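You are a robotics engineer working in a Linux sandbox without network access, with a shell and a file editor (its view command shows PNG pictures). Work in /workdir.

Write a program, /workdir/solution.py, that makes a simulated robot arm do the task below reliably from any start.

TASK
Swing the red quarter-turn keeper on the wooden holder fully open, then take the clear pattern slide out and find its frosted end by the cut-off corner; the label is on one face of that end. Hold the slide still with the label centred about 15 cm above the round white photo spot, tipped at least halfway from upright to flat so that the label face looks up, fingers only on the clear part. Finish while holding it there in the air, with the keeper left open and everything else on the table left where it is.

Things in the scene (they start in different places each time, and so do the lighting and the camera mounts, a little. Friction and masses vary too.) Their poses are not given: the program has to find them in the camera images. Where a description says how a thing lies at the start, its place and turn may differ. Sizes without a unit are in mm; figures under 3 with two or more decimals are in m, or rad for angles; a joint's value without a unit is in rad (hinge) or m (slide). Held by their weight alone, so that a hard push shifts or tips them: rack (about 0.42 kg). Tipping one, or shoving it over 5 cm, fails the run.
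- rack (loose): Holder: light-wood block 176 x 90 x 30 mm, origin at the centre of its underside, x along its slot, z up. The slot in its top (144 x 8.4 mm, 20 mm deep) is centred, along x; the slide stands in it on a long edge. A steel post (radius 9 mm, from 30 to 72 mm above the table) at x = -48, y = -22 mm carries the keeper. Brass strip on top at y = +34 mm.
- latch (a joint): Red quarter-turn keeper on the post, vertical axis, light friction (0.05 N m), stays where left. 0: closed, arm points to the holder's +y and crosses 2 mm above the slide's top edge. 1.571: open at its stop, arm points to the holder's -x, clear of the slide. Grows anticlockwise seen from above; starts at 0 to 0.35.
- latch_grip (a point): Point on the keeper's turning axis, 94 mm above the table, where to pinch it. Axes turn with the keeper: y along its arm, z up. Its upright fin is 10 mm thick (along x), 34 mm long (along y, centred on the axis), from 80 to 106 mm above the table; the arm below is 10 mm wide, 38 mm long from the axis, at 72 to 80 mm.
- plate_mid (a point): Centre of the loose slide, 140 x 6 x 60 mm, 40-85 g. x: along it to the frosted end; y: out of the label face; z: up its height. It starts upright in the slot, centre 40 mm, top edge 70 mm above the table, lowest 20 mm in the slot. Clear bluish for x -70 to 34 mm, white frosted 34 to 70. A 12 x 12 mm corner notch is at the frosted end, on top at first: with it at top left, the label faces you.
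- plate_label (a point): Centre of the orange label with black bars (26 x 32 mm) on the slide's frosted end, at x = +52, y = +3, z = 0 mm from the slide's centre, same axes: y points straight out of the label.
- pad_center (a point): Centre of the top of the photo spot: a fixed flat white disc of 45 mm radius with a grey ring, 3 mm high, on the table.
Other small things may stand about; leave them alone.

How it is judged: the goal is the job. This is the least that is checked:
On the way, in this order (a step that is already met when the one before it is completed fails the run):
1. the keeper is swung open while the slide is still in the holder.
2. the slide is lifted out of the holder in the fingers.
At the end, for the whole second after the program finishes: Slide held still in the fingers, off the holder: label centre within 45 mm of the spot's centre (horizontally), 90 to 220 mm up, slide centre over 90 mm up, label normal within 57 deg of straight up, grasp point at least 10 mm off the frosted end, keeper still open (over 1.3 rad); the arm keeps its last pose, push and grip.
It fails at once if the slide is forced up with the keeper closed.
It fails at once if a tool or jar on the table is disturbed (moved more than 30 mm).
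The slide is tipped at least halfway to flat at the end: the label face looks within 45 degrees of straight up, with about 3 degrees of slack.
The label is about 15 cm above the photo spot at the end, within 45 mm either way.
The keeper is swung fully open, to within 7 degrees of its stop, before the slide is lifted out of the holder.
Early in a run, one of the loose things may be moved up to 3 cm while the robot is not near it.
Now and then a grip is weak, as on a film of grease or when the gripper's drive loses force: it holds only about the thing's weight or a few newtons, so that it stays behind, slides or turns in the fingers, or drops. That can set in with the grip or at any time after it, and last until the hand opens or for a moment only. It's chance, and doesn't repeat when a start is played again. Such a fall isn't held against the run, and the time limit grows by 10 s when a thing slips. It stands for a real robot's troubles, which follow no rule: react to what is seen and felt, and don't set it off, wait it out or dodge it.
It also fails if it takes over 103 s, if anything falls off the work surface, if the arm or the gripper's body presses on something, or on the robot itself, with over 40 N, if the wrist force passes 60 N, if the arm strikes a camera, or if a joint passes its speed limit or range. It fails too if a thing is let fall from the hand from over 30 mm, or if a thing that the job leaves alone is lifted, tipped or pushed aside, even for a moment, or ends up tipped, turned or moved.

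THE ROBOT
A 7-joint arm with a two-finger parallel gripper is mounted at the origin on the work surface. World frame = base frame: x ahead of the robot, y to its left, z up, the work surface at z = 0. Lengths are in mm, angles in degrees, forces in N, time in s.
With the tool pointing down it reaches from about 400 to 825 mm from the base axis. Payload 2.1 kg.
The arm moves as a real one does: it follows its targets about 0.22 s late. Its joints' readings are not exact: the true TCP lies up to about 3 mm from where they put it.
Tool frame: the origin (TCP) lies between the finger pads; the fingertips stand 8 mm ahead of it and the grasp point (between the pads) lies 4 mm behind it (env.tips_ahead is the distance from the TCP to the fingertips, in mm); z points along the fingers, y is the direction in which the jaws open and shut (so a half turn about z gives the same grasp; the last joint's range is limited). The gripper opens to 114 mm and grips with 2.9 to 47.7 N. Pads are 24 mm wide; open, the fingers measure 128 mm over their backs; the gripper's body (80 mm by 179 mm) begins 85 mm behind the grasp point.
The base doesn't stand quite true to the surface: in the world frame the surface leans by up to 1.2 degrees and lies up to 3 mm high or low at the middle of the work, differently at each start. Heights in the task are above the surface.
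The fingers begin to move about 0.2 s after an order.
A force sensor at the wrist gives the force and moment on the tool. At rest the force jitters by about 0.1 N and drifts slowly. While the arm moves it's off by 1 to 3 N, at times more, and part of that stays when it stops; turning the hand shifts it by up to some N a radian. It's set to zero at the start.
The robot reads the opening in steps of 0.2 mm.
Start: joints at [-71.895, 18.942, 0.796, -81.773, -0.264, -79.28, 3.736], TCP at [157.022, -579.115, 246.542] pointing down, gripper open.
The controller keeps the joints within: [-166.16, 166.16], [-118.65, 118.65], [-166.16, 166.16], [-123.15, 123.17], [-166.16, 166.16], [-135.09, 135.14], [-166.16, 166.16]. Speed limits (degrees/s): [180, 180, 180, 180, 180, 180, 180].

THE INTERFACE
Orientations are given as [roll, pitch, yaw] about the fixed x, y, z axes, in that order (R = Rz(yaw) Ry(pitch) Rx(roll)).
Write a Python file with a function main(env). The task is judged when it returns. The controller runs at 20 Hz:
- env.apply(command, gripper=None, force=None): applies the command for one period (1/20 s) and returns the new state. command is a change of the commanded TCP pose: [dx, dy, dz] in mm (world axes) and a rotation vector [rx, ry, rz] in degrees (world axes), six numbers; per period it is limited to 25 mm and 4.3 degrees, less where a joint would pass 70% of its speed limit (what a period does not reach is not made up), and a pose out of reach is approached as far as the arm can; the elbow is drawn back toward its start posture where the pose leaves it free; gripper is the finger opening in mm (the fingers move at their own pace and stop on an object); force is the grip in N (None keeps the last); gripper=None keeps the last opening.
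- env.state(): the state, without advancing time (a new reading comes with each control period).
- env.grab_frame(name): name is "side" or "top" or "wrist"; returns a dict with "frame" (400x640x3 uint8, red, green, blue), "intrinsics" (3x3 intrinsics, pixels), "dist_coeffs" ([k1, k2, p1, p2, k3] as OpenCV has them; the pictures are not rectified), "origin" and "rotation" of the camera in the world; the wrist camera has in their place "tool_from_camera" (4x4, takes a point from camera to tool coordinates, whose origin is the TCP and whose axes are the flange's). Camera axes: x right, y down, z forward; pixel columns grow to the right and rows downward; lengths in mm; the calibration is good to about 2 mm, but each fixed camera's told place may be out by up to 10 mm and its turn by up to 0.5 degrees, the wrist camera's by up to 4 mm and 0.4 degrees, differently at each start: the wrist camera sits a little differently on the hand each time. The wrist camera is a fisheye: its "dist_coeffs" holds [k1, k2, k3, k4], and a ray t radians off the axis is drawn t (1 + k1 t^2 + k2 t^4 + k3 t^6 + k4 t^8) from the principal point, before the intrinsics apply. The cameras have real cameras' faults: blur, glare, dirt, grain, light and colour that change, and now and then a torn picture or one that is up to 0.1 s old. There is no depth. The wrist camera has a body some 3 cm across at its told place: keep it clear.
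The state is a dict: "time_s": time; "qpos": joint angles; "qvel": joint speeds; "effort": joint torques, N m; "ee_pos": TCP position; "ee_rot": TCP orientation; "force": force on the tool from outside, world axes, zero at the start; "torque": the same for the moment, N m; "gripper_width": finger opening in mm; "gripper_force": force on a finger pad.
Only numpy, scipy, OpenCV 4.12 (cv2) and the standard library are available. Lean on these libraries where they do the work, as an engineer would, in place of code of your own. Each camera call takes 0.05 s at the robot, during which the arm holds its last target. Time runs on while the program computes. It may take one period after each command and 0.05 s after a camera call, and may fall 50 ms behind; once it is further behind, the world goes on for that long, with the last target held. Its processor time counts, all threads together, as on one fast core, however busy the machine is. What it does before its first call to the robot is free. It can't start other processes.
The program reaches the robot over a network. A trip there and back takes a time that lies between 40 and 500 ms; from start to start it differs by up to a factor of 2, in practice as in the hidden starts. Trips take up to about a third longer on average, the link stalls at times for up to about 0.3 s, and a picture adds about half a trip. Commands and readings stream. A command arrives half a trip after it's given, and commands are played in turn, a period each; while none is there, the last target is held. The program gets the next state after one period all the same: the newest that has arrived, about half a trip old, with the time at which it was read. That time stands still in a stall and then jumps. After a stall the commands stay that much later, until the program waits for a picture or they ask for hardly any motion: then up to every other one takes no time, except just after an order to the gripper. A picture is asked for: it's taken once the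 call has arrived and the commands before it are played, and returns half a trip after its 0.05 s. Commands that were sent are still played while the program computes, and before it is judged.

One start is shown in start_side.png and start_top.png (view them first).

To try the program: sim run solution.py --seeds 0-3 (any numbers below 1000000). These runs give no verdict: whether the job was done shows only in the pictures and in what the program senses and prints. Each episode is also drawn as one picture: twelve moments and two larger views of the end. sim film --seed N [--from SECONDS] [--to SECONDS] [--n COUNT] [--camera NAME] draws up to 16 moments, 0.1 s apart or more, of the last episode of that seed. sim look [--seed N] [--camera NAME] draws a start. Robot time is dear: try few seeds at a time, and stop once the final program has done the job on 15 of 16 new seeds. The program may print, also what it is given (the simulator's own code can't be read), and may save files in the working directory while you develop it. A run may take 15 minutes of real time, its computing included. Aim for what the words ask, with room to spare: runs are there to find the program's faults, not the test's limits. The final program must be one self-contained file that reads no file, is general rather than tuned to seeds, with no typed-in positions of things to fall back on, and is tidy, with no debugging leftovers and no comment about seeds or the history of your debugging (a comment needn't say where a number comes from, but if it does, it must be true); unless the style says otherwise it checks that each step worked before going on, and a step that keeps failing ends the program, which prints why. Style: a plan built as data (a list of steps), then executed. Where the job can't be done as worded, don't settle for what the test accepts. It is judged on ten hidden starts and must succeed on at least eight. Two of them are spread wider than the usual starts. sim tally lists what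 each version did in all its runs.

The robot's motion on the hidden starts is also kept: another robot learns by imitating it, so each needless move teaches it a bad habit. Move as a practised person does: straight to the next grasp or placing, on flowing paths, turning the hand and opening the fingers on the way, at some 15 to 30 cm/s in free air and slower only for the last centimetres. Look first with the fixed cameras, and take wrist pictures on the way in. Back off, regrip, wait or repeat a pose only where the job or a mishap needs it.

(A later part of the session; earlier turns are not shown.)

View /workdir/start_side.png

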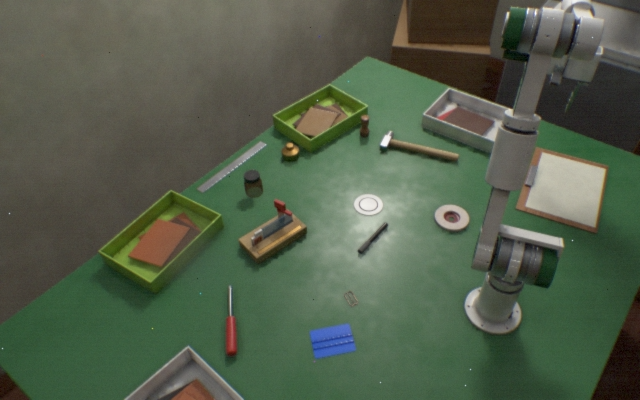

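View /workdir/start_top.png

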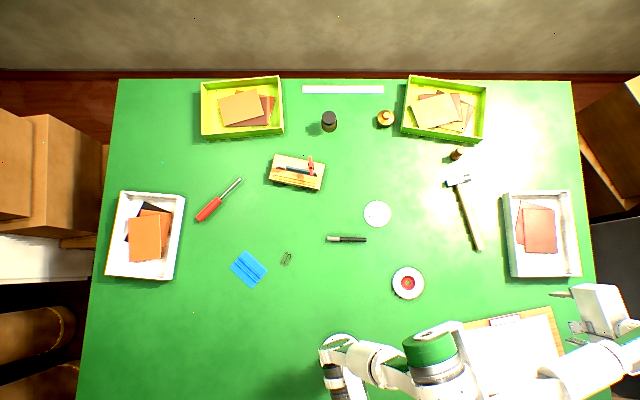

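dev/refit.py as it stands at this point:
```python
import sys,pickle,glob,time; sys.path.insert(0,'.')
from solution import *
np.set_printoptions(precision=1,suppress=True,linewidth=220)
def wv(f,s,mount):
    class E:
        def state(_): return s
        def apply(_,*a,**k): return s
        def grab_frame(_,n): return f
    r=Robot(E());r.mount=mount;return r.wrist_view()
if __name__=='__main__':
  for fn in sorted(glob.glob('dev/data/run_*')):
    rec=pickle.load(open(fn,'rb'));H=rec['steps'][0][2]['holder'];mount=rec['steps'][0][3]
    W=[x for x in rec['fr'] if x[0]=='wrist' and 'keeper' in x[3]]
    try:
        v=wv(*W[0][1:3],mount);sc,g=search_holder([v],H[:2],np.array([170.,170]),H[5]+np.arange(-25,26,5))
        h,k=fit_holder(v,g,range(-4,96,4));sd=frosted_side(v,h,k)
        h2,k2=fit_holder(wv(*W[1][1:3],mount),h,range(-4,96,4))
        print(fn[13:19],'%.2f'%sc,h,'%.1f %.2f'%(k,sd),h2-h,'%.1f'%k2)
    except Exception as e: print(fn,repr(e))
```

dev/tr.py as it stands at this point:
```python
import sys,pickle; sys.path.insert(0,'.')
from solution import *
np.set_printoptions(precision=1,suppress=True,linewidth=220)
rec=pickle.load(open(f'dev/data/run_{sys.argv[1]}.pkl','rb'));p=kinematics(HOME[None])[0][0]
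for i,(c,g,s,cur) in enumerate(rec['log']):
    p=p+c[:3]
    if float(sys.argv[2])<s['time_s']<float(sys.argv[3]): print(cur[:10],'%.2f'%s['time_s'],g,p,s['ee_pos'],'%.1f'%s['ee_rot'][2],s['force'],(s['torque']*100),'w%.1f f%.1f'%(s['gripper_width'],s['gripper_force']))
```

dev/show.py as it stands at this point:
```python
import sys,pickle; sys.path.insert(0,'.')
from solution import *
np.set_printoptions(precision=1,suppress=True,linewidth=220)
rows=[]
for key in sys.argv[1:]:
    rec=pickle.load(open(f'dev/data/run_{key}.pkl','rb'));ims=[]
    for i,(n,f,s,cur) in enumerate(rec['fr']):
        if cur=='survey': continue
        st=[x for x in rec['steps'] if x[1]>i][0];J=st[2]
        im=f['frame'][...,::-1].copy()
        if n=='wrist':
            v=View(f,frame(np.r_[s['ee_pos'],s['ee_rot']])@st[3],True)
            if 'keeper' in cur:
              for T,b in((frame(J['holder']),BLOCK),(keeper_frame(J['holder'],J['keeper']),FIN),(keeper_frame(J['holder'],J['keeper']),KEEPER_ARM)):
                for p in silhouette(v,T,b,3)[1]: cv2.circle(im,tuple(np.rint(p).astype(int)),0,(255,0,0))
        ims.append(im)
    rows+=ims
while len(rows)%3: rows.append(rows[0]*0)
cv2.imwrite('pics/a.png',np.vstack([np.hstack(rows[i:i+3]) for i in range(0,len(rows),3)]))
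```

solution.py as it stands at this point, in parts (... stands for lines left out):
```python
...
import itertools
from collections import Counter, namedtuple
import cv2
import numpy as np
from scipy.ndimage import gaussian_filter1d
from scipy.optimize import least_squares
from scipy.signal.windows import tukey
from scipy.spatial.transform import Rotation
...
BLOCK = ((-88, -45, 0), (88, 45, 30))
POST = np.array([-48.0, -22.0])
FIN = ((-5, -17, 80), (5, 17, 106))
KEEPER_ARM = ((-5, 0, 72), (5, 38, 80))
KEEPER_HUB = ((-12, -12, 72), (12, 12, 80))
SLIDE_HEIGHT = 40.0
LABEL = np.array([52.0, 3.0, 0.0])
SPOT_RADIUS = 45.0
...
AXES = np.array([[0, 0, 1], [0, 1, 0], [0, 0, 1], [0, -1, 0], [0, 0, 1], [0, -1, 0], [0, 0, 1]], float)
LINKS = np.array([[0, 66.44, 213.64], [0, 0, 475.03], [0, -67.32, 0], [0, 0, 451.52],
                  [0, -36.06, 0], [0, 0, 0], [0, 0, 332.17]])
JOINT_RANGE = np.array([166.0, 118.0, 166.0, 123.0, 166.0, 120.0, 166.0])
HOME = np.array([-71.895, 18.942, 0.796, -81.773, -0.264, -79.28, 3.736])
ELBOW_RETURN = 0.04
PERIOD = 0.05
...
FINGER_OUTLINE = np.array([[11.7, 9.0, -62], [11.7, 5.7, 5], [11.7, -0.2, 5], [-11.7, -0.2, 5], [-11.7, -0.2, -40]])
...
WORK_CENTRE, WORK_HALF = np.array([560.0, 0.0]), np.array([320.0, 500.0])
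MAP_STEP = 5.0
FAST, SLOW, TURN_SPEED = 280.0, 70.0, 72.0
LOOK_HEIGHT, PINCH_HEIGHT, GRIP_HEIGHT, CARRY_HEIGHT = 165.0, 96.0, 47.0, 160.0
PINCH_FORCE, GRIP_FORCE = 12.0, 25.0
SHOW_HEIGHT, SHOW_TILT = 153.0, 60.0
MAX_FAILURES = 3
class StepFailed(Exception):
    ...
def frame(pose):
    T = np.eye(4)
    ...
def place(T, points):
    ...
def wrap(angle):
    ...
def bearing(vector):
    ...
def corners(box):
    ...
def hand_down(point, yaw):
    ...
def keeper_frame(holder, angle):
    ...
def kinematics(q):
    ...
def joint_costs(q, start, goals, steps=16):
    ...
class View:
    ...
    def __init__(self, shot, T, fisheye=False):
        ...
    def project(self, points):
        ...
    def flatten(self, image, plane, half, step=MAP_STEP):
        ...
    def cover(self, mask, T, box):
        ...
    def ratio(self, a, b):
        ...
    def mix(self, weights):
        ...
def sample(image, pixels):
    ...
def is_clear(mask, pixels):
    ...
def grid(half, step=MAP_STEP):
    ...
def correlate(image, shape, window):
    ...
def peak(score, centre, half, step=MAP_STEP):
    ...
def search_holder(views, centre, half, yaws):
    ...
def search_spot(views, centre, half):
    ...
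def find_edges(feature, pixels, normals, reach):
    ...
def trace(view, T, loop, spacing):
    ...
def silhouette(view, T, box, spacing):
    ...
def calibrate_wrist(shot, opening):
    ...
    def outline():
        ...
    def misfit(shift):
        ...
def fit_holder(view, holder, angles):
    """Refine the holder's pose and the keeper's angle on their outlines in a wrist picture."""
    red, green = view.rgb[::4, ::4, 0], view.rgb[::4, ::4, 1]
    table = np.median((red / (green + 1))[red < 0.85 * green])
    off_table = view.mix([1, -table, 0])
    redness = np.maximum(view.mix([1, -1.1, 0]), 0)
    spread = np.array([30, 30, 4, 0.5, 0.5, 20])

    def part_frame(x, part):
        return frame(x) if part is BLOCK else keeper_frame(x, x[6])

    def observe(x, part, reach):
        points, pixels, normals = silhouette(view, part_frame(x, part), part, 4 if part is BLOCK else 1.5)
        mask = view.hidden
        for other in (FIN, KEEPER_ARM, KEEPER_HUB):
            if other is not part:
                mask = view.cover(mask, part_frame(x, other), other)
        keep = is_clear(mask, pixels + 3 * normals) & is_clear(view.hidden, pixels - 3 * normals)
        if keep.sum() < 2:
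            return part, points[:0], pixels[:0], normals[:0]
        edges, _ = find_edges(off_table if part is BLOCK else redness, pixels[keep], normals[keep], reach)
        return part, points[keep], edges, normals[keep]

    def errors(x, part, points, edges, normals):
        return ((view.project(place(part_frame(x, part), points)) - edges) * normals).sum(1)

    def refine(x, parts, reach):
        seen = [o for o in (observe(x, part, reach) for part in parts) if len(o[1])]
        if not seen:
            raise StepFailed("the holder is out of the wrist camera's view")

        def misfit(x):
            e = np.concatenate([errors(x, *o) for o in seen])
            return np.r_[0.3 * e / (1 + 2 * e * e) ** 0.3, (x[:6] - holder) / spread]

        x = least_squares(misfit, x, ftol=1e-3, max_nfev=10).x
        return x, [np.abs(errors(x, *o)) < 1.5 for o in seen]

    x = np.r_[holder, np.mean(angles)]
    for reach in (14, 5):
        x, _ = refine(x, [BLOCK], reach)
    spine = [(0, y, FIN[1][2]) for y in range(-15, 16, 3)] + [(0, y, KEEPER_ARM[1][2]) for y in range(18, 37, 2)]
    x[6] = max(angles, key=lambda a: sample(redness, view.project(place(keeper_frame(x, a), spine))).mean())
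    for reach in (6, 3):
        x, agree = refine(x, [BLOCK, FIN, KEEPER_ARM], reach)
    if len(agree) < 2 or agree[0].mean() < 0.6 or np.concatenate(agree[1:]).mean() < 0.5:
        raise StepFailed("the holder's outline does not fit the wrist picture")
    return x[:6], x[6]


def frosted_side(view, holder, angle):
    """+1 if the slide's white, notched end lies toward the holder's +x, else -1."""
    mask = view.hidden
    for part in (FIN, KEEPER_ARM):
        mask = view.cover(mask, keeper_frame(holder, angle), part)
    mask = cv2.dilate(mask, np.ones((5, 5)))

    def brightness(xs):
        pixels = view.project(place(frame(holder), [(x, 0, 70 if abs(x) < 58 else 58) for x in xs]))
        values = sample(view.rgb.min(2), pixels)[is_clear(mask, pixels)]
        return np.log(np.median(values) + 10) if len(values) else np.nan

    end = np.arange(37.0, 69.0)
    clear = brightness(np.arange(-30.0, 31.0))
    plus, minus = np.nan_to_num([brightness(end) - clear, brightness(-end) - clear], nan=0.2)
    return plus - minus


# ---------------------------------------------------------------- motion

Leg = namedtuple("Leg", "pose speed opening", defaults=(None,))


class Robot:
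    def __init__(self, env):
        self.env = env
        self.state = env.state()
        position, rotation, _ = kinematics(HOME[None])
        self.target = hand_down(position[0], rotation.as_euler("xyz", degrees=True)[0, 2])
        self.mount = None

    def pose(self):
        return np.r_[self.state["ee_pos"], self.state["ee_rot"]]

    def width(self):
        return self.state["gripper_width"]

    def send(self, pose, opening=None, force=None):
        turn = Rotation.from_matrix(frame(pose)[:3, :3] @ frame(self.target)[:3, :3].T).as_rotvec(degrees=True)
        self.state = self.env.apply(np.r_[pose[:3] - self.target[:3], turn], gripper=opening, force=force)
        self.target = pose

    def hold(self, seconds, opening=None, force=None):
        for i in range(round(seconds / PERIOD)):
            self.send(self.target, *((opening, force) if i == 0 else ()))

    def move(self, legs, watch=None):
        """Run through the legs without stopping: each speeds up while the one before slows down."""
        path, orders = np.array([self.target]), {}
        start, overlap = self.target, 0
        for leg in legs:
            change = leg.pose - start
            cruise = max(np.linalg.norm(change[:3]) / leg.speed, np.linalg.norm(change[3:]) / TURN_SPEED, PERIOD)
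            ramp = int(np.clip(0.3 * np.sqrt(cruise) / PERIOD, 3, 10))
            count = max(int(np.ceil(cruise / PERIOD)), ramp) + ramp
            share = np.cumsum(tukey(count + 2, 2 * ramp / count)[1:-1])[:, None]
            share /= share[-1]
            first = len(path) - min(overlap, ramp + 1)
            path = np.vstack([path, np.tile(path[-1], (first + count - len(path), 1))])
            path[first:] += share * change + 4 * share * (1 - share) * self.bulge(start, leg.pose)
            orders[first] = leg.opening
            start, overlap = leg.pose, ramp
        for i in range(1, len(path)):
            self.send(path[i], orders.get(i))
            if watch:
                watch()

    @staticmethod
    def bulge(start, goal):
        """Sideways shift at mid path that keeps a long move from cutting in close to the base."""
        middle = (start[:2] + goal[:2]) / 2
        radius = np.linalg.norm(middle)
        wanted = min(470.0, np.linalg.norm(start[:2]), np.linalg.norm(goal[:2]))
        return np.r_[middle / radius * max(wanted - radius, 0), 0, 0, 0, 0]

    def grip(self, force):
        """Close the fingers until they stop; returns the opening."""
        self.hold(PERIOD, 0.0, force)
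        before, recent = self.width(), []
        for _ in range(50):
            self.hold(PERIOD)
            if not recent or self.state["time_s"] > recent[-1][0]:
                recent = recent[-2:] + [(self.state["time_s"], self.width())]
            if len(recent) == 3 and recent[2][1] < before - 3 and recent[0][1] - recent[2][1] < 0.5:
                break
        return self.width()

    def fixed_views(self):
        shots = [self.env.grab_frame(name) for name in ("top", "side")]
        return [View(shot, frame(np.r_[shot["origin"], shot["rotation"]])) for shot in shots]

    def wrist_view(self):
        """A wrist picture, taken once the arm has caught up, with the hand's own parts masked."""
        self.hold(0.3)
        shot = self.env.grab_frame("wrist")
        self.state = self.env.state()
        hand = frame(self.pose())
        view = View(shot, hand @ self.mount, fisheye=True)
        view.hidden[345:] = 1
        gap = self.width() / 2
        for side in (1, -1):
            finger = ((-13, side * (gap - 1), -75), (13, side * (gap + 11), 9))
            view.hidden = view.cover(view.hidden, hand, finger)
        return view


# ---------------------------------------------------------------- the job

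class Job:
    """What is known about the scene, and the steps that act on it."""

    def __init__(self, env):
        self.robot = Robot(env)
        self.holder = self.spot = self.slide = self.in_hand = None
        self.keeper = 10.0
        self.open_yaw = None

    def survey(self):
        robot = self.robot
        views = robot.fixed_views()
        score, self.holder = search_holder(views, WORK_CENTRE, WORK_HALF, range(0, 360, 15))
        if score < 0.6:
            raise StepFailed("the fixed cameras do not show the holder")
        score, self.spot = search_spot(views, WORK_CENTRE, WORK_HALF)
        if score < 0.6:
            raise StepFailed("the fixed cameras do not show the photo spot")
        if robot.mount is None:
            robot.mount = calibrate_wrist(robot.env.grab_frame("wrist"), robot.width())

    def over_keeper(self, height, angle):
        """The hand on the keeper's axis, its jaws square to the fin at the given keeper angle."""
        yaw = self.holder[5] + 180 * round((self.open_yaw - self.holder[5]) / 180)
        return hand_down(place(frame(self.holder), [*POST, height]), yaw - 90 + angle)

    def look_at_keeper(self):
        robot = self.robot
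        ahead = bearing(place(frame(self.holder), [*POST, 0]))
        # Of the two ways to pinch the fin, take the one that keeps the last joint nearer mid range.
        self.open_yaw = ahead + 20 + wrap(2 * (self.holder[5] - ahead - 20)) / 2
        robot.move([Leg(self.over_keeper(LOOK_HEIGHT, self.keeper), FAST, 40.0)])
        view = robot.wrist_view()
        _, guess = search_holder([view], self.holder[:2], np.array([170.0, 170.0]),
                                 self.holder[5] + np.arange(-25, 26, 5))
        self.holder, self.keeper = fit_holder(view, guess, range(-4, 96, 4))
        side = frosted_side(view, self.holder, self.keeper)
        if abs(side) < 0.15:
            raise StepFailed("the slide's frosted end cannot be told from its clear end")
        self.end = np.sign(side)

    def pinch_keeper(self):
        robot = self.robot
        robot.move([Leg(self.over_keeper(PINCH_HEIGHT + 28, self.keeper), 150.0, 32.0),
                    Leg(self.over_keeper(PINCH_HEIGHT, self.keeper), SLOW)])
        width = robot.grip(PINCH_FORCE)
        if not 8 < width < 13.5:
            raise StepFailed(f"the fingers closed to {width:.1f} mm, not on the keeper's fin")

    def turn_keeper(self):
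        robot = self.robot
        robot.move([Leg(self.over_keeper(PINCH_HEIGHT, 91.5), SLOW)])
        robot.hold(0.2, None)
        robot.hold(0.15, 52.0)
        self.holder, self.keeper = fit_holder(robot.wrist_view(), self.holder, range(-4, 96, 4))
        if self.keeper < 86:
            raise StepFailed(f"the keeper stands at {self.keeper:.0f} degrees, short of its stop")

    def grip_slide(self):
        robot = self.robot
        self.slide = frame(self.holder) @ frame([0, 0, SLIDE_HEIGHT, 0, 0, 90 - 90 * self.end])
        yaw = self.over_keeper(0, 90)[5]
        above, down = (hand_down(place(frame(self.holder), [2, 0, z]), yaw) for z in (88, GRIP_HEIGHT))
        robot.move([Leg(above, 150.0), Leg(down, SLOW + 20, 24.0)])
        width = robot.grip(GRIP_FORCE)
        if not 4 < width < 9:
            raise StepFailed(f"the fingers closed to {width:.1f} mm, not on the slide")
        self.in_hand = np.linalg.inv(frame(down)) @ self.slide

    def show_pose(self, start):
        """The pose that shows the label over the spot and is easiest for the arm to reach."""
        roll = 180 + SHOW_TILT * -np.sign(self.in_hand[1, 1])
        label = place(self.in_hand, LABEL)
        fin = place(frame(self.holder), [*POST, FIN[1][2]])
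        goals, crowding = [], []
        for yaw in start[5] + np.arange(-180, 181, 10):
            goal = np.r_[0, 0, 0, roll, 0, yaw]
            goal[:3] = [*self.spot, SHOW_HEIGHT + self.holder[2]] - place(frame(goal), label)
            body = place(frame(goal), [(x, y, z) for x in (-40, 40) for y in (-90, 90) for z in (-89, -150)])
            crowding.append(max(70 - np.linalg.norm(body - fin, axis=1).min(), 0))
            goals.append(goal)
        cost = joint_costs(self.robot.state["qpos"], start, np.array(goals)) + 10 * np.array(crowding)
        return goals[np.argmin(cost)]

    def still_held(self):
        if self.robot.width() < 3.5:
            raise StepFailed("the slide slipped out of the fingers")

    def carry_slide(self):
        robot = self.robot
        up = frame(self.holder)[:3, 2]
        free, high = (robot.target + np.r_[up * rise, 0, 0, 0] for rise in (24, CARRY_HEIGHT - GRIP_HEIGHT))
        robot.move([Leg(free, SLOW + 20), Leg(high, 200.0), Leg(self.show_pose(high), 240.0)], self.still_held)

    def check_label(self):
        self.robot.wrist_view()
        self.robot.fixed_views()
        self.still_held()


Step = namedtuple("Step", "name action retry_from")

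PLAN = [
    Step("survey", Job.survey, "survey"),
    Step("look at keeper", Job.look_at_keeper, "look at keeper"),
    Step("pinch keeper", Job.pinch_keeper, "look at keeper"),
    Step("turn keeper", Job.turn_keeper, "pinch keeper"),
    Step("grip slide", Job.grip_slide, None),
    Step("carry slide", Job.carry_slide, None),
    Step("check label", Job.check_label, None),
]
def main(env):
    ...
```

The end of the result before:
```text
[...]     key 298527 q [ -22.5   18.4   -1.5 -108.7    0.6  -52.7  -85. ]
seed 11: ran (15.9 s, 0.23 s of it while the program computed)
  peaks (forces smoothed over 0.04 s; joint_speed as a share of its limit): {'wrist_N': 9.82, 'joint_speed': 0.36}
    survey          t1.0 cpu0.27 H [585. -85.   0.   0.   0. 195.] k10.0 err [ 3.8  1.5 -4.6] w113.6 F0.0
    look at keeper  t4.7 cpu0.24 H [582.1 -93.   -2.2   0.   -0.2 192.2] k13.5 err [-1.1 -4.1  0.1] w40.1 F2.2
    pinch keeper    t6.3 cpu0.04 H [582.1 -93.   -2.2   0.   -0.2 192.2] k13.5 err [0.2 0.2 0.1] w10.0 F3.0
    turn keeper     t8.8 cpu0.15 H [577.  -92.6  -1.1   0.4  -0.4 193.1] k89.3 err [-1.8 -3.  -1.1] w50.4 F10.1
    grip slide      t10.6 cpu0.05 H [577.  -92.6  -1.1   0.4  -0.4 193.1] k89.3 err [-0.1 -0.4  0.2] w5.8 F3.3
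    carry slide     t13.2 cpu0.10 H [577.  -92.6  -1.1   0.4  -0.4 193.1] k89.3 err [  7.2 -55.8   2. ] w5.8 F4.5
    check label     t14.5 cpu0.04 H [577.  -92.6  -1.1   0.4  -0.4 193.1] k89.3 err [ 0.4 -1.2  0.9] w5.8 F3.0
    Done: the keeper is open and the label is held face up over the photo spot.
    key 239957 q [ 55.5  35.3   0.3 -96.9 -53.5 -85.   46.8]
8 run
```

```bash
cd /workdir; cat > dev/drag.py <<'E'
from refit import *
for fn in sorted(glob.glob('dev/data/run_*')):
    rec=pickle.load(open(fn,'rb'));S=rec['steps'];nm=[s[0] for s in S]
    if 'turn keeper' not in nm: continue
    i=nm.index('turn keeper');h1=S[i-1][2]['holder'];h2=S[i][2]['holder'];mount=S[0][3]
    P=lambda h:place(frame(h),[*POST,96])
    L=[l[2] for l in rec['log'] if l[3]=='pinch keeper']; sp=[l for l in L if l['gripper_force']>1][0]
    L=[l[2] for l in rec['log'] if l[3]=='turn keeper']; k=[j for j,l in enumerate(L) if l['gripper_width']>11]; se=L[k[0]-1 if k else -1]
    T1=frame(np.r_[sp['ee_pos'],sp['ee_rot']]);T2=frame(np.r_[se['ee_pos'],se['ee_rot']])
    told=rec['fr'][2][1]['tool_from_camera']
    W=[x for x in rec['fr'] if x[0]=='wrist' and 'keeper' in x[3]]
    print(fn[13:19],'axis in hand1',place(np.linalg.inv(T1),P(h1)),'hand2',place(np.linalg.inv(T2),P(h2)),'disp in hand1',T1[:3,:3].T@(P(h2)-P(h1)),'dyaw %.1f'%(h2[5]-h1[5]),'mount',mount[:3,3]-told[:3,3],'side',round(wrap(se['ee_rot'][2]-h2[5])), 'M',T1[:3,:3].T@L[3]['torque']*100)
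E
python3 dev/drag.py; python3 dev/refit.py; python3 dev/tr.py 258847 10.4 12; python3 dev/show.py 258847 298527 274055
```

View /workdir/pics/a.png

```text
227167 axis in hand1 [ 0.7 -1.9 -0.2] hand2 [-4.   1.3 -3.2] disp in hand1 [ 5.4  3.8 -3. ] dyaw 1.2 mount [-0.8  2.   0.9] side 180 M [ -8.9 -11.1  -5.1]
239957 axis in hand1 [0.4 0.8 0.1] hand2 [-5.8 -1.7 -0.7] disp in hand1 [-4.1  4.1 -0.7] dyaw 0.9 mount [ 2.2 -0.1 -2. ] side -180 M [37.   6.5  0.5]
253250 axis in hand1 [ 0.5  0.  -0.1] hand2 [-0.5 -1.3 -1.4] disp in hand1 [-2.2 -0.4 -1.2] dyaw 0.6 mount [ 1.9  0.5 -2. ] side -180 M [26.6 -3.8  0.2]
255098 axis in hand1 [0.3 1.  0.4] hand2 [ 4.5  0.6 -0.3] disp in hand1 [ 3.2 -5.4 -0.4] dyaw 2.8 mount [-3.7  0.2 -2.8] side -2 M [-1.1 -7.6 -6.1]
258847 axis in hand1 [-0.9  0.1  0.2] hand2 [-4.8 -2.4 -0.7] disp in hand1 [-2.8  4.7 -0.8] dyaw 1.3 mount [-1.5  1.  -3.5] side 180 M [-6.4  7.3  5.5]
262801 axis in hand1 [0.  0.  0.5] hand2 [-0.5 -2.  -0.4] disp in hand1 [ 0.   0.6 -0.7] dyaw 0.6 mount [0.5 3.9 1. ] side -180 M [-30.3  -7.4   0.7]
274055 axis in hand1 [-1.4  1.5  0.3] hand2 [ 7.1 -0.9 -1. ] disp in hand1 [ 1.1 -3.7 -1.2] dyaw 0.2 mount [-1.  -0.5  0.1] side 0 M [3.  3.1 1.2]
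285027 axis in hand1 [ 0.7 -0.  -0.2] hand2 [ 1.9  1.3 -2. ] disp in hand1 [ 4.4  2.5 -1.8] dyaw 0.1 mount [-0.3  2.7  0.6] side 1 M [-0.8  6.5 -2.5]
297364 axis in hand1 [ 0.7 -0.6 -0.2] hand2 [-0.5 -0.4  0.4] disp in hand1 [ 2.1  1.2 -2.8] dyaw 4.8 mount [-0.8 -0.   1.8] side -179 M [ 2.3 -5.3  5.9]
298527 axis in hand1 [ 0.4 -1.  -0. ] hand2 [-0.  -2.   0.5] disp in hand1 [-0.4  2.2  1. ] dyaw 12.2 mount [ 1.1  3.7 -1.4] side -180 M [-12.8  -5.   -5.6]
227167 1.21 [573.8 288.5   3.   -0.    0.3 247.9] 4.4 0.98 [ 5.2 -5.6  3.2  0.2 -0.2  1.2] 90.5
239957 1.24 [582.1 -93.   -2.2   0.   -0.2 192.2] 13.5 0.94 [-5.2  0.4  1.1  0.4 -0.2  0.9] 89.3
253250 1.23 [558.5 123.8   0.3  -0.2   0.1 211. ] 8.1 0.66 [ 0.3  0.8  1.9 -0.2  0.2  0.6] 89.9
255098 1.27 [ 417.6 -239.7   -6.3   -0.1    0.2  289.5] 6.2 0.31 [ 1.5 -4.1  0.4  0.2  0.1  2.8] 86.9
258847 1.19 [ 522.4 -232.5    2.2   -0.    -0.5  192.9] 9.4 1.27 [-4.9 -0.6  1.   0.3 -0.2  1.3] 89.4
262801 1.26 [ 525.5 -251.    -1.5    0.    -0.5  170.6] 7.3 1.47 [-3.8  0.1  0.2  0.1 -0.   0.8] 89.9
274055 1.23 [625.1  58.4  -3.4  -0.    0.  107.9] 0.2 0.13 [-0.2  0.8 -0.3 -0.1  0.  -0.4] 0.1
285027 1.28 [630.5 146.9  -3.1   0.1   0.1  85.1] 2.6 0.41 [ 4.2 -2.7  1.8  0.1  0.   0.1] 89.1
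297364 1.22 [612.  262.3   0.3  -0.2   0.2 301.5] 0.0 0.52 [ 4.3  3.7  2.6 -0.2  0.1  4.8] 85.7
298527 1.22 [ 438.6 -234.8   -1.4   -0.2   -0.2  227.9] 10.8 1.04 [ 9.  -3.3 -1.4 -0.5  0.2 12.2] 78.7
grip slide 10.44 None [ 516.  -233.3   50.3] [ 515.7 -233.8   51. ] 14.1 [ 1.  -0.3  0.1] [ 0.6 -3.1  1.6] w14.7 f0.0
grip slide 10.47 None [ 516.  -233.3   50.3] [ 515.7 -233.7   50.8] 14.1 [ 1.  -0.3  0.2] [-0.3 -3.4  1.6] w10.5 f0.0
grip slide 10.52 None [ 516.  -233.3   50.3] [ 515.9 -233.8   50.6] 13.8 [ 0.8 -1.1 -1. ] [-9.1  1.1 -5.9] w5.8 f25.0
grip slide 10.57 None [ 516.  -233.3   50.3] [ 515.9 -233.7   50.5] 14.0 [ 1.2 -0.2  2.4] [-4.9 -3.   0.3] w5.8 f25.0
grip slide 10.64 None [ 516.  -233.3   50.3] [ 515.9 -233.7   50.5] 14.0 [ 1.3 -0.4  3.4] [-4.4 -1.6  0.7] w5.8 f25.0
carry slid 10.68 None [ 516.  -233.3   51. ] [ 515.8 -233.7   50.5] 14.0 [ 1.2 -0.4  4.2] [-7.6 -0.8 -0.2] w5.8 f25.0
carry slid 10.74 None [ 516.  -233.2   53.3] [ 516.  -233.7   50. ] 14.0 [ 0.9 -0.8  0.5] [-7.6 -1.6 -1.6] w6.0 f7.9
carry slid 10.78 None [ 516.1 -233.2   56.9] [ 516.3 -233.6   49.6] 14.0 [ 1.  -0.7 -0.1] [-6.8 -2.3 -1.6] w6.0 f3.0
carry slid 10.84 None [ 516.1 -233.2   60.5] [ 516.5 -233.5   49.3] 14.1 [ 1.6 -1.1  0.3] [-13.5 -10.   -3.1] w6.0 f2.5
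carry slid 10.89 None [ 516.1 -233.2   64. ] [ 515.9 -233.5   49.2] 14.1 [ 1.2 -0.9  0.3] [-19.5 -11.2  -4.1] w6.0 f2.4
carry slid 10.94 None [ 516.2 -233.1   67.6] [ 515.7 -233.4   49.2] 14.1 [ 1.6 -0.7 -0.1] [-15.4 -11.6  -2.6] w6.0 f2.4
carry slid 10.99 None [ 516.2 -233.1   72.3] [ 515.5 -233.4   49.3] 14.1 [ 1.5 -0.5 -0.1] [-17.5  -9.2  -2.6] w6.0 f2.4
carry slid 11.04 None [ 516.3 -233.1   78.8] [ 515.4 -233.3   49.7] 14.1 [ 1.2 -0.8 -0.1] [-18.4  -9.1  -3. ] w6.0 f2.4
carry slid 11.08 None [ 516.4 -233.    86.7] [ 515.4 -233.3   50.2] 14.1 [ 1.5 -0.9  0. ] [-21.4 -10.6  -2.5] w6.0 f2.4
carry slid 11.14 None [ 516.4 -232.9   95.8] [ 515.3 -233.3   51.2] 14.1 [ 1.8 -1.2 -0.3] [-23.5 -10.9  -2.6] w6.0 f2.4
carry slid 11.19 None [ 516.5 -232.9  105. ] [ 515.  -233.1   53. ] 14.1 [ 1.4 -1.3 -0.6] [-21.2  -8.5  -0.9] w6.0 f2.4
carry slid 11.24 None [ 516.6 -232.8  114.2] [ 515.2 -233.1   55.9] 14.2 [ 0.9 -1.1 -0.4] [-20.7  -9.1  -1.1] w6.0 f2.4
carry slid 11.28 None [ 516.7 -232.8  123.3] [ 515.4 -233.    58.7] 14.2 [ 1.2 -1.2 -0.3] [-19.9  -8.5  -0.4] w6.0 f2.4
carry slid 11.34 None [ 516.8 -232.7  132.5] [ 515.6 -233.    63.5] 14.2 [ 0.9 -1.  -0.6] [-18.6  -9.2  -0.9] w6.0 f2.4
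carry slid 11.39 None [ 516.9 -232.6  141.7] [ 515.7 -232.9   68.4] 14.2 [ 0.8 -0.6 -0.9] [-14.7  -7.8  -0.8] w6.0 f2.4
carry slid 11.43 None [ 517.  -232.2  150.8] [ 515.8 -232.7   72.3] 14.2 [ 1.2 -0.6 -0.7] [-10.5  -6.5  -0.3] w6.0 f2.4
carry slid 11.49 None [ 517.1 -230.9  158. ] [ 516.  -232.3   81.4] 14.2 [ 2.  -0.1 -1. ] [ 0.5 -3.8  0.9] w4.5 f0.0
carry slid 11.53 None [ 517.3 -228.   162. ] [ 516.3 -232.1   87.8] 14.2 [ 1.3  0.4 -0.8] [ 0.7 -4.3  1.8] w1.8 f0.0
Traceback (most recent call last):
  File "/workdir/dev/show.py", line 9, in <module>
    st=[x for x in rec['steps'] if x[1]>i][0];J=st[2]
       ~~~~~~~~~~~~~~~~~~~~~~~~~~~~~~~~~~~^^^
IndexError: list index out of range
```

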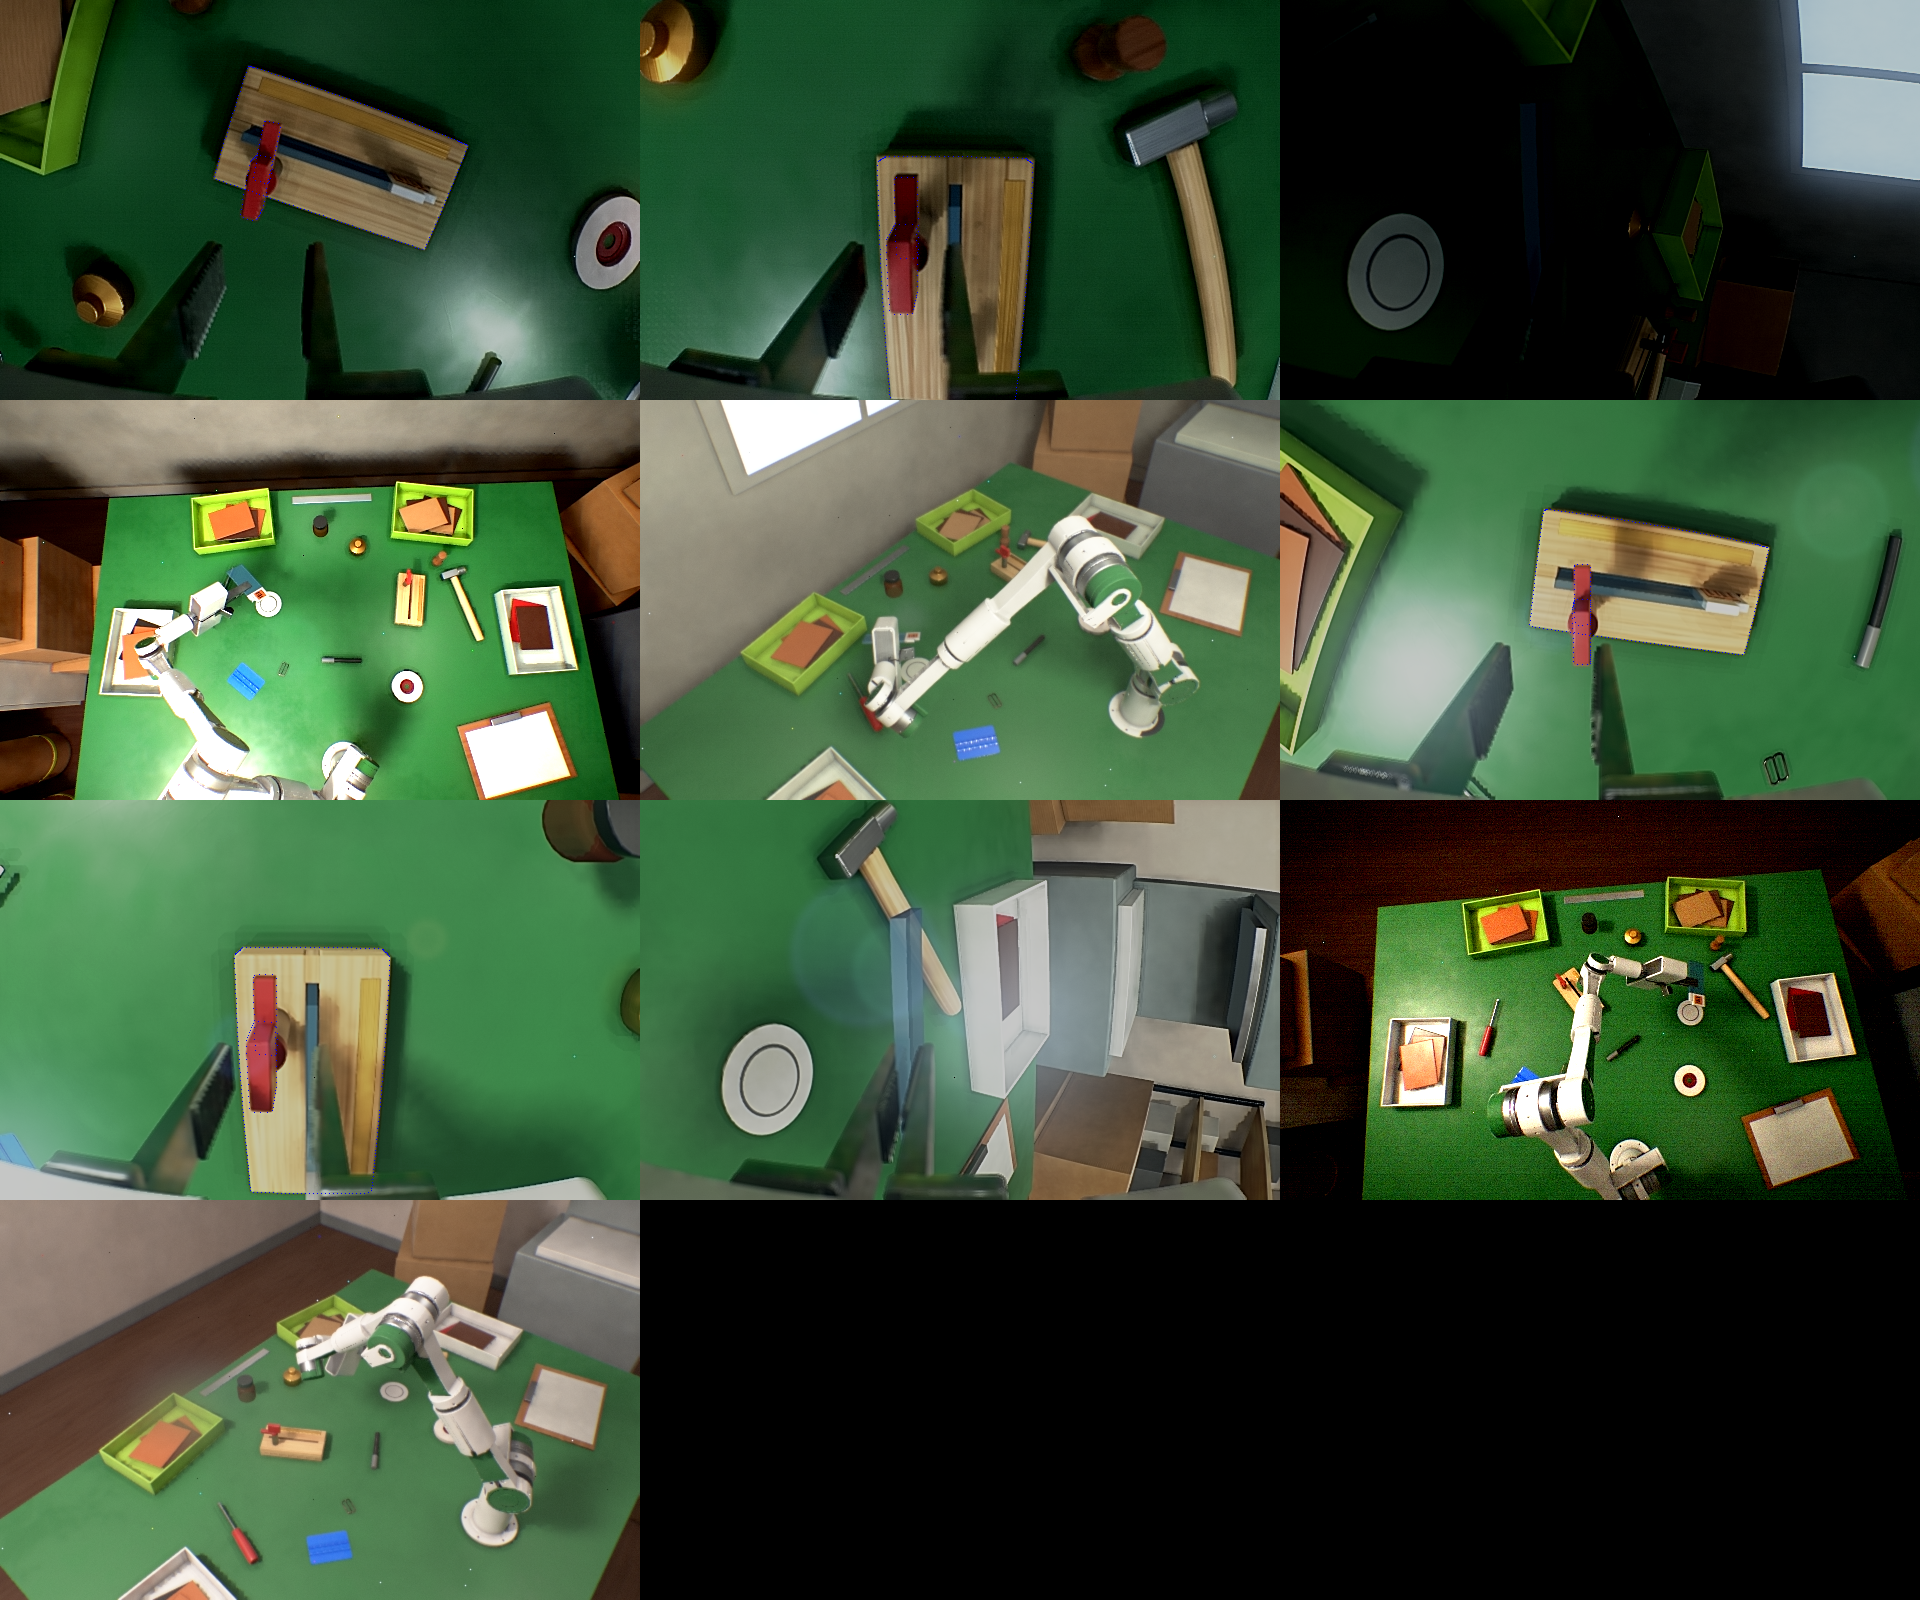

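```bash
cd /workdir; cat > dev/zoom.py <<'E'
from refit import *
rows=[]
for key in sys.argv[1:]:
    rec=pickle.load(open(f'dev/data/run_{key}.pkl','rb'));r=[]
    for i,(n,f,s,cur) in enumerate(rec['fr']):
        if n!='wrist' or 'keeper' not in cur: continue
        st=[x for x in rec['steps'] if x[1]>i][0];J=st[2];v=wv(f,s,st[3])
        c=np.clip(v.project(place(frame(J['holder']),[[-20,0,30]]))[0].astype(int),[160,130],[480,270]);o=c-[160,130]
        im=cv2.resize((255*(f['frame'][o[1]:o[1]+260,o[0]:o[0]+320,::-1]/255)**.7).astype('u1'),None,fx=2.5,fy=2.5,interpolation=cv2.INTER_CUBIC)
        for T,b in((frame(J['holder']),BLOCK),(keeper_frame(J['holder'],J['keeper']),FIN),(keeper_frame(J['holder'],J['keeper']),KEEPER_ARM),(frame(J['holder']),((-70,-3,69),(70,3,70)))):
            for p in silhouette(v,T,b,3)[1]: cv2.circle(im,tuple(np.rint((p-o+.5)*2.5-.5).astype(int)),1,(255,0,0),-1)
        r.append(im)
    rows.append(np.hstack([r[0],r[-1] if key=='274055' else r[1]]))
cv2.imwrite('pics/a.png',np.vstack(rows))
E
python3 dev/zoom.py 258847 239957 274055
```

View /workdir/pics/a.png

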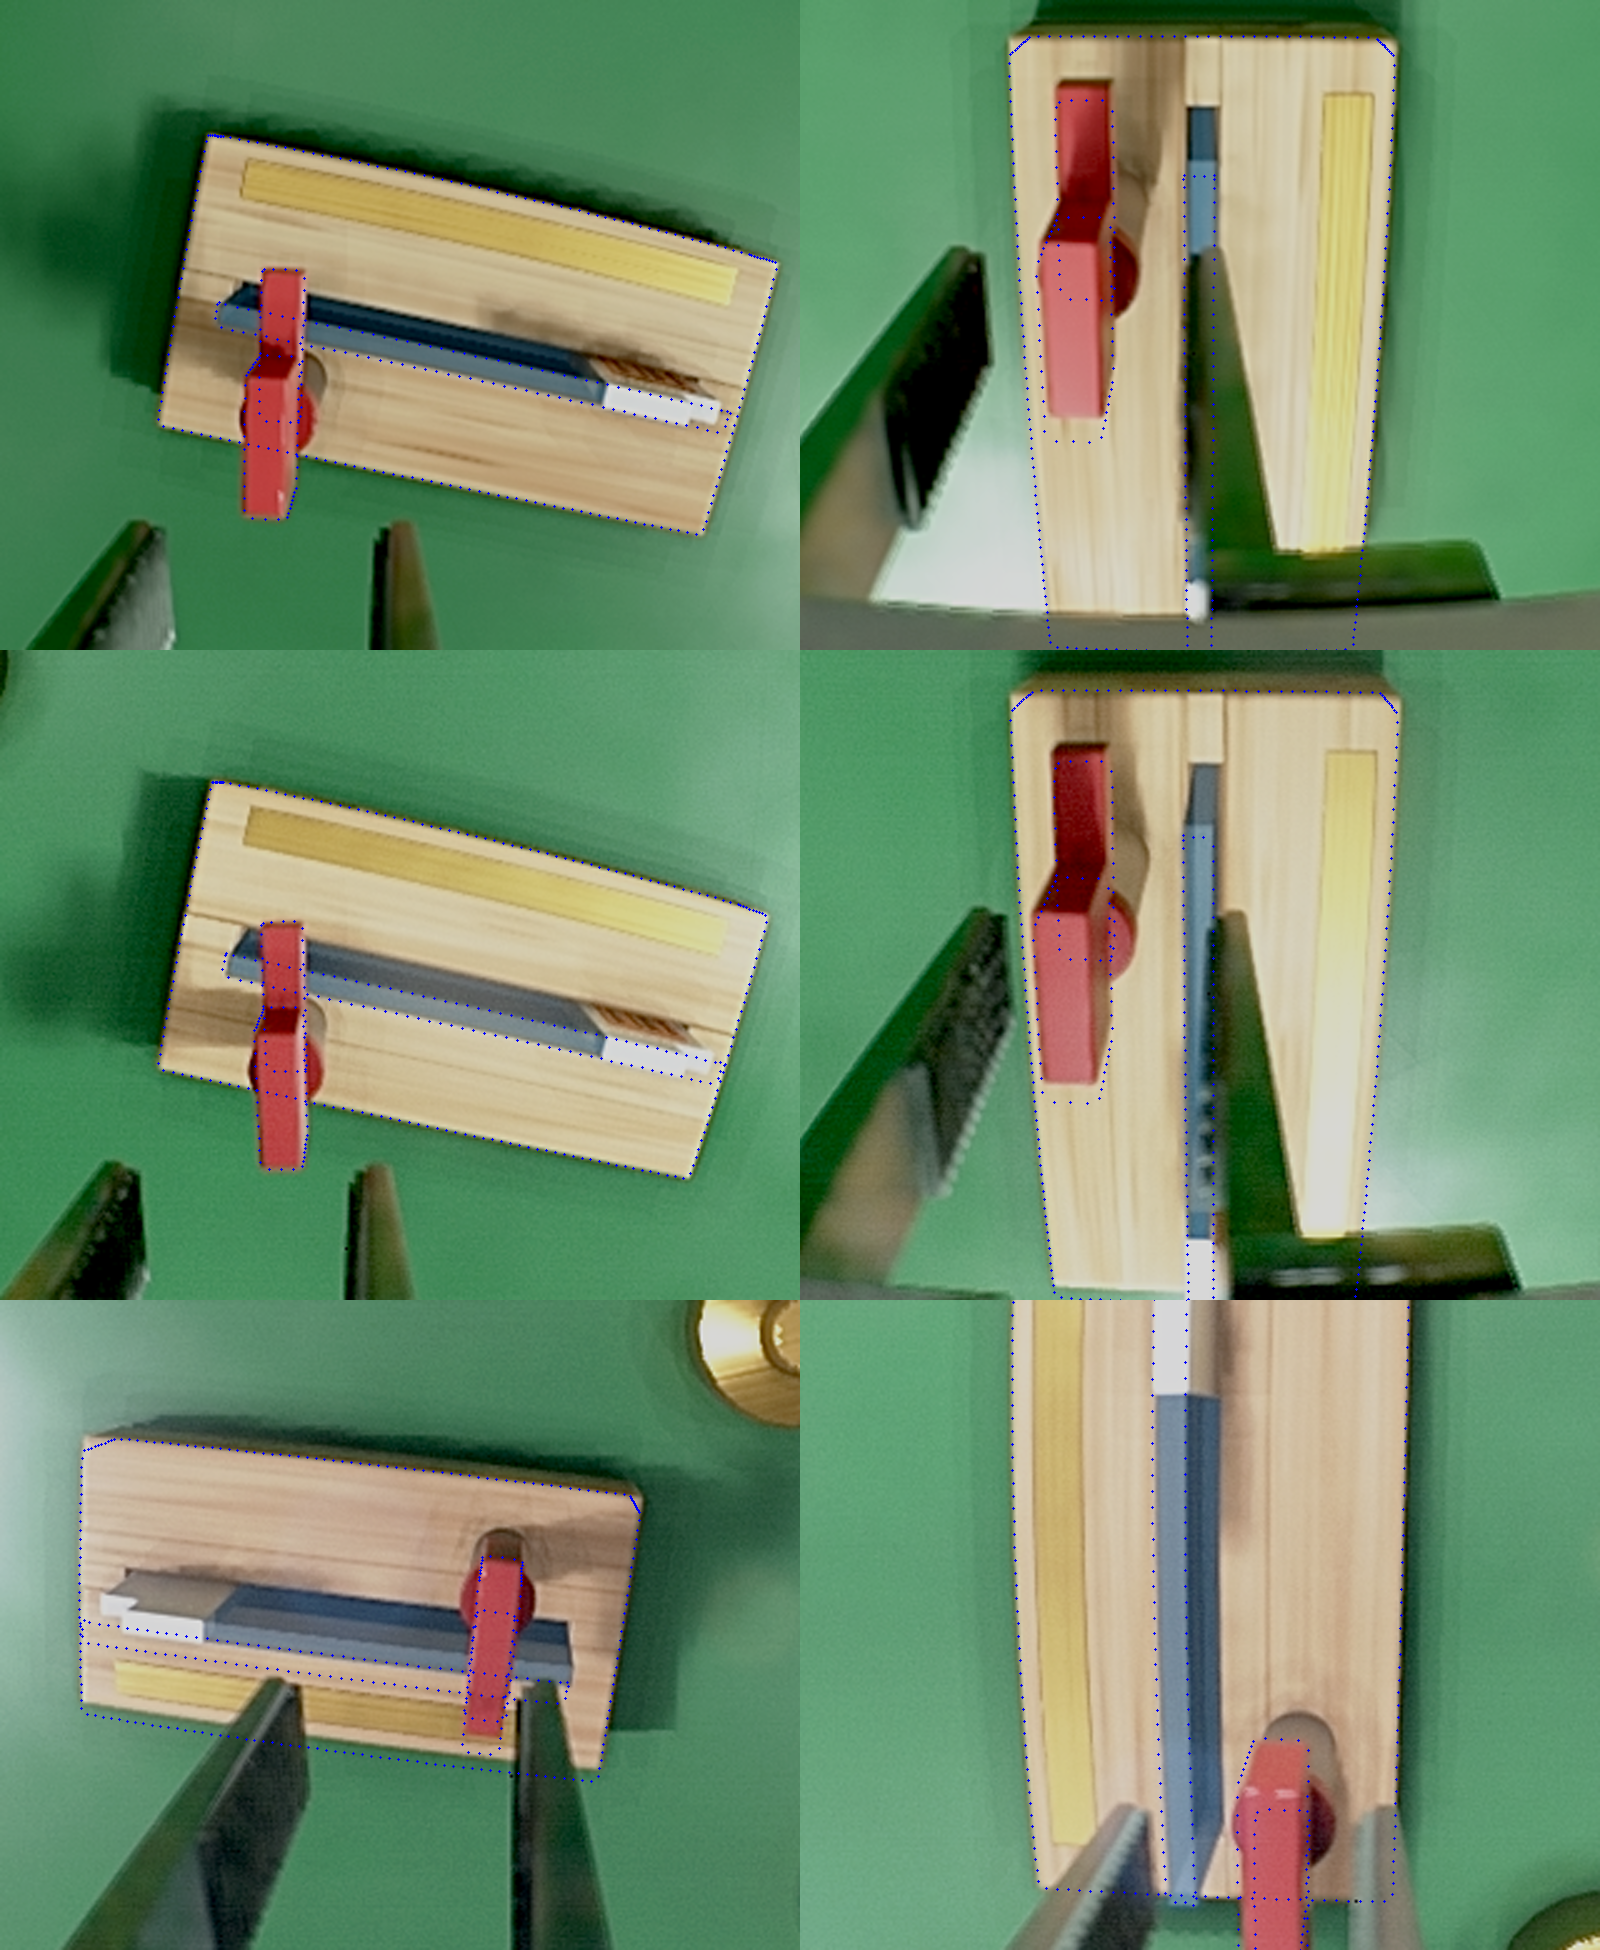

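```bash
cd /workdir; python3 - <<'E'
s=open('solution.py').read()
a=s.index("    def observe(x, part, reach):");b=s.index("    def errors(x, part")
s=s[:a]+'''    def observe(x, part, reach):
        T = part_frame(x, part)
        if part is BLOCK:
            # Only top edges that stand against the table: a shaded side face has no reliable border.
            points, pixels, normals = silhouette(view, T, BLOCK_TOP, 4)
            keep = ((view.project(place(T, points * [1, 1, 0])) - pixels) * normals).sum(1) < 1.5
        else:
            points, pixels, normals = silhouette(view, T, part, 1.2)
            keep = np.ones(len(points), bool)
        mask = view.hidden
        for other in (FIN, KEEPER_ARM, KEEPER_HUB):
            if other is not part:
                mask = view.cover(mask, part_frame(x, other), other)
        keep &= is_clear(mask, pixels + 3 * normals) & is_clear(view.hidden, pixels - 3 * normals)
        if keep.sum() < 2:
            return part, points[:0], pixels[:0], normals[:0]
        edges, _ = find_edges(off_table if part is BLOCK else redness, pixels[keep], normals[keep], reach)
        return part, points[keep], edges, normals[keep]

'''+s[b:]
s=s.replace("POST = np","BLOCK_TOP = ((-88, -45, 30), (88, 45, 30))\nPOST = np",1).replace("for reach in (6, 3):","for reach in (11, 5, 3):")
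open('solution.py','w').write(s)
E
cat > dev/drag.py <<'E'
from refit import *
for fn in sorted(glob.glob('dev/data/run_*')):
    rec=pickle.load(open(fn,'rb'));S=rec['steps'];nm=[s[0] for s in S]
    if 'turn keeper' not in nm: continue
    i=nm.index('turn keeper');mount=S[0][3];H=S[0][2]['holder']
    W=[rec['fr'][S[i-1][1]-1],rec['fr'][S[i][1]-1]]
    v=wv(*W[0][1:3],mount);sc,g=search_holder([v],H[:2],np.array([170.,170]),H[5]+np.arange(-25,26,5))
    h1,k=fit_holder(v,g,range(-4,96,4));sd=frosted_side(v,h1,k)
    h2,k2=fit_holder(wv(*W[1][1:3],mount),h1,range(-4,96,4))
    P=lambda h:place(frame(h),[*POST,96])
    L=[l[2] for l in rec['log'] if l[3]=='pinch keeper']; sp=[l for l in L if l['gripper_force']>1][0]
    L=[l[2] for l in rec['log'] if l[3]=='turn keeper']; kk=[j for j,l in enumerate(L) if l['gripper_width']>11]; se=L[kk[0]-1 if kk else -1]
    T1=frame(np.r_[sp['ee_pos'],sp['ee_rot']]);T2=frame(np.r_[se['ee_pos'],se['ee_rot']])
    print(fn[13:19],'hand1',place(np.linalg.inv(T1),P(h1)),'hand2',place(np.linalg.inv(T2),P(h2)),'disp',T1[:3,:3].T@(P(h2)-P(h1)),'dyaw %.1f k %.1f %.1f sd %.2f'%(h2[5]-h1[5],k,k2,sd),'side',round(wrap(se['ee_rot'][2]-h2[5])),'Fz',np.array([l['force'][2] for l in L[5:35:6]]),'Mz',np.array([100*l['torque'][2] for l in L[12:42:6]]))
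E
python3 dev/drag.py
cat > dev/spot.py <<'E'
from refit import *
for fn in sorted(glob.glob('dev/data/run_*')):
    rec=pickle.load(open(fn,'rb'));J=rec['steps'][-1][2]
    W=[x for x in rec['fr'] if x[0]=='wrist' and x[3]=='check label']
    if W: sc,p=search_spot([wv(*W[0][1:3],rec['steps'][0][3])],J['spot'],np.array([60.,60]));print(fn,round(sc,2),p-J['spot'])
E
python3 dev/spot.py
```

```text
227167 hand1 [ 0.4 -1.9  0.7] hand2 [-1.3  1.  -1.3] disp [ 5.6  1.1 -2. ] dyaw 1.3 k 4.5 89.8 sd 0.96 side 179 Fz [3.5 3.  4.  6.4 6. ] Mz [-6.  -6.  -5.4 -4.8 -4. ]
239957 hand1 [ 1.1  0.9 -0.9] hand2 [-2.6 -1.8 -0.6] disp [-4.2  0.8  0.4] dyaw 1.1 k 13.6 89.8 sd 0.97 side -180 Fz [3.  4.  7.  7.1 7. ] Mz [ -6.4  -6.2  -6.7  -6.3 -13.1]
253250 hand1 [-0.7 -0.5  0.1] hand2 [-0.7 -1.5 -0.7] disp [-1.2  0.4 -0.7] dyaw 0.5 k 8.1 90.0 sd 0.69 side -179 Fz [2.2 2.3 5.5 5.3 4.4] Mz [-6.8 -7.6 -6.9 -6.3 -4.7]
255098 hand1 [5.4 1.8 0.1] hand2 [ 4.5  0.7 -0.2] disp [-1.8 -6.1 -0.2] dyaw 3.0 k 5.2 86.9 sd 2.02 side -2 Fz [6.2 6.3 8.5 9.1 7.3] Mz [-5.3 -6.9 -6.8 -9.1 -7.1]
258847 hand1 [-0.6  0.1 -0.3] hand2 [-1.7 -2.2 -0.2] disp [-2.4  1.7  0.3] dyaw 1.4 k 9.2 89.8 sd 1.28 side 180 Fz [4.1 4.9 6.6 6.6 7.2] Mz [-6.5 -6.3 -5.3 -4.5 -3.7]
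262801 hand1 [ 0.5  1.  -1.9] hand2 [-1.  -1.9 -1.4] disp [-0.4  0.   0.7] dyaw 0.8 k 7.2 89.8 sd 1.47 side 180 Fz [ 6.1  8.3 10.1 11.  10.8] Mz [-6.9 -7.  -5.6 -4.2 -2.9]
274055 hand1 [3.5 1.9 0.3] hand2 [ 6.6 -0.5 -0.6] disp [-3.5 -3.7 -0.8] dyaw 0.2 k -1.0 88.6 sd 1.24 side 0 Fz [4.1 3.9 7.7 6.8 5.8] Mz [ -6.8  -7.8  -9.1 -10.1  -9.7]
285027 hand1 [ 3.6  0.4 -0.3] hand2 [ 1.9  1.2 -2. ] disp [ 1.4  2.  -1.6] dyaw 0.2 k 1.8 89.2 sd 1.00 side 1 Fz [2.3 1.4 4.6 4.5 4.4] Mz [-7.  -8.  -8.3 -9.  -7. ]
297364 hand1 [ 1.1 -0.5 -0.8] hand2 [-0.9 -0.4  0.6] disp [ 1.7  1.6 -2.1] dyaw 4.8 k 0.1 85.9 sd 0.51 side -179 Fz [2.2 1.9 4.5 4.3 4.2] Mz [-12.1 -13.4 -13.8 -14.1 -13.3]
298527 hand1 [ 1.1 -0.8 -1.3] hand2 [-0.5 -2.2  1.3] disp [-1.2  2.6  3.1] dyaw 12.2 k 10.7 79.0 sd 1.07 side -179 Fz [5.  4.9 7.3 6.4 5.1] Mz [ 2.1 -4.9 -4.6 -4.5 -3.7]
dev/data/run_239957.pkl 0.95 [0. 0.]
dev/data/run_253250.pkl 0.83 [ -5. -10.]
dev/data/run_255098.pkl 0.81 [0. 0.]
dev/data/run_262801.pkl 0.85 [ 5. -5.]
dev/data/run_274055.pkl 0.77 [  0. -15.]
dev/data/run_285027.pkl 0.81 [ 0. 15.]
dev/data/run_297364.pkl 0.9 [-5.  0.]
```

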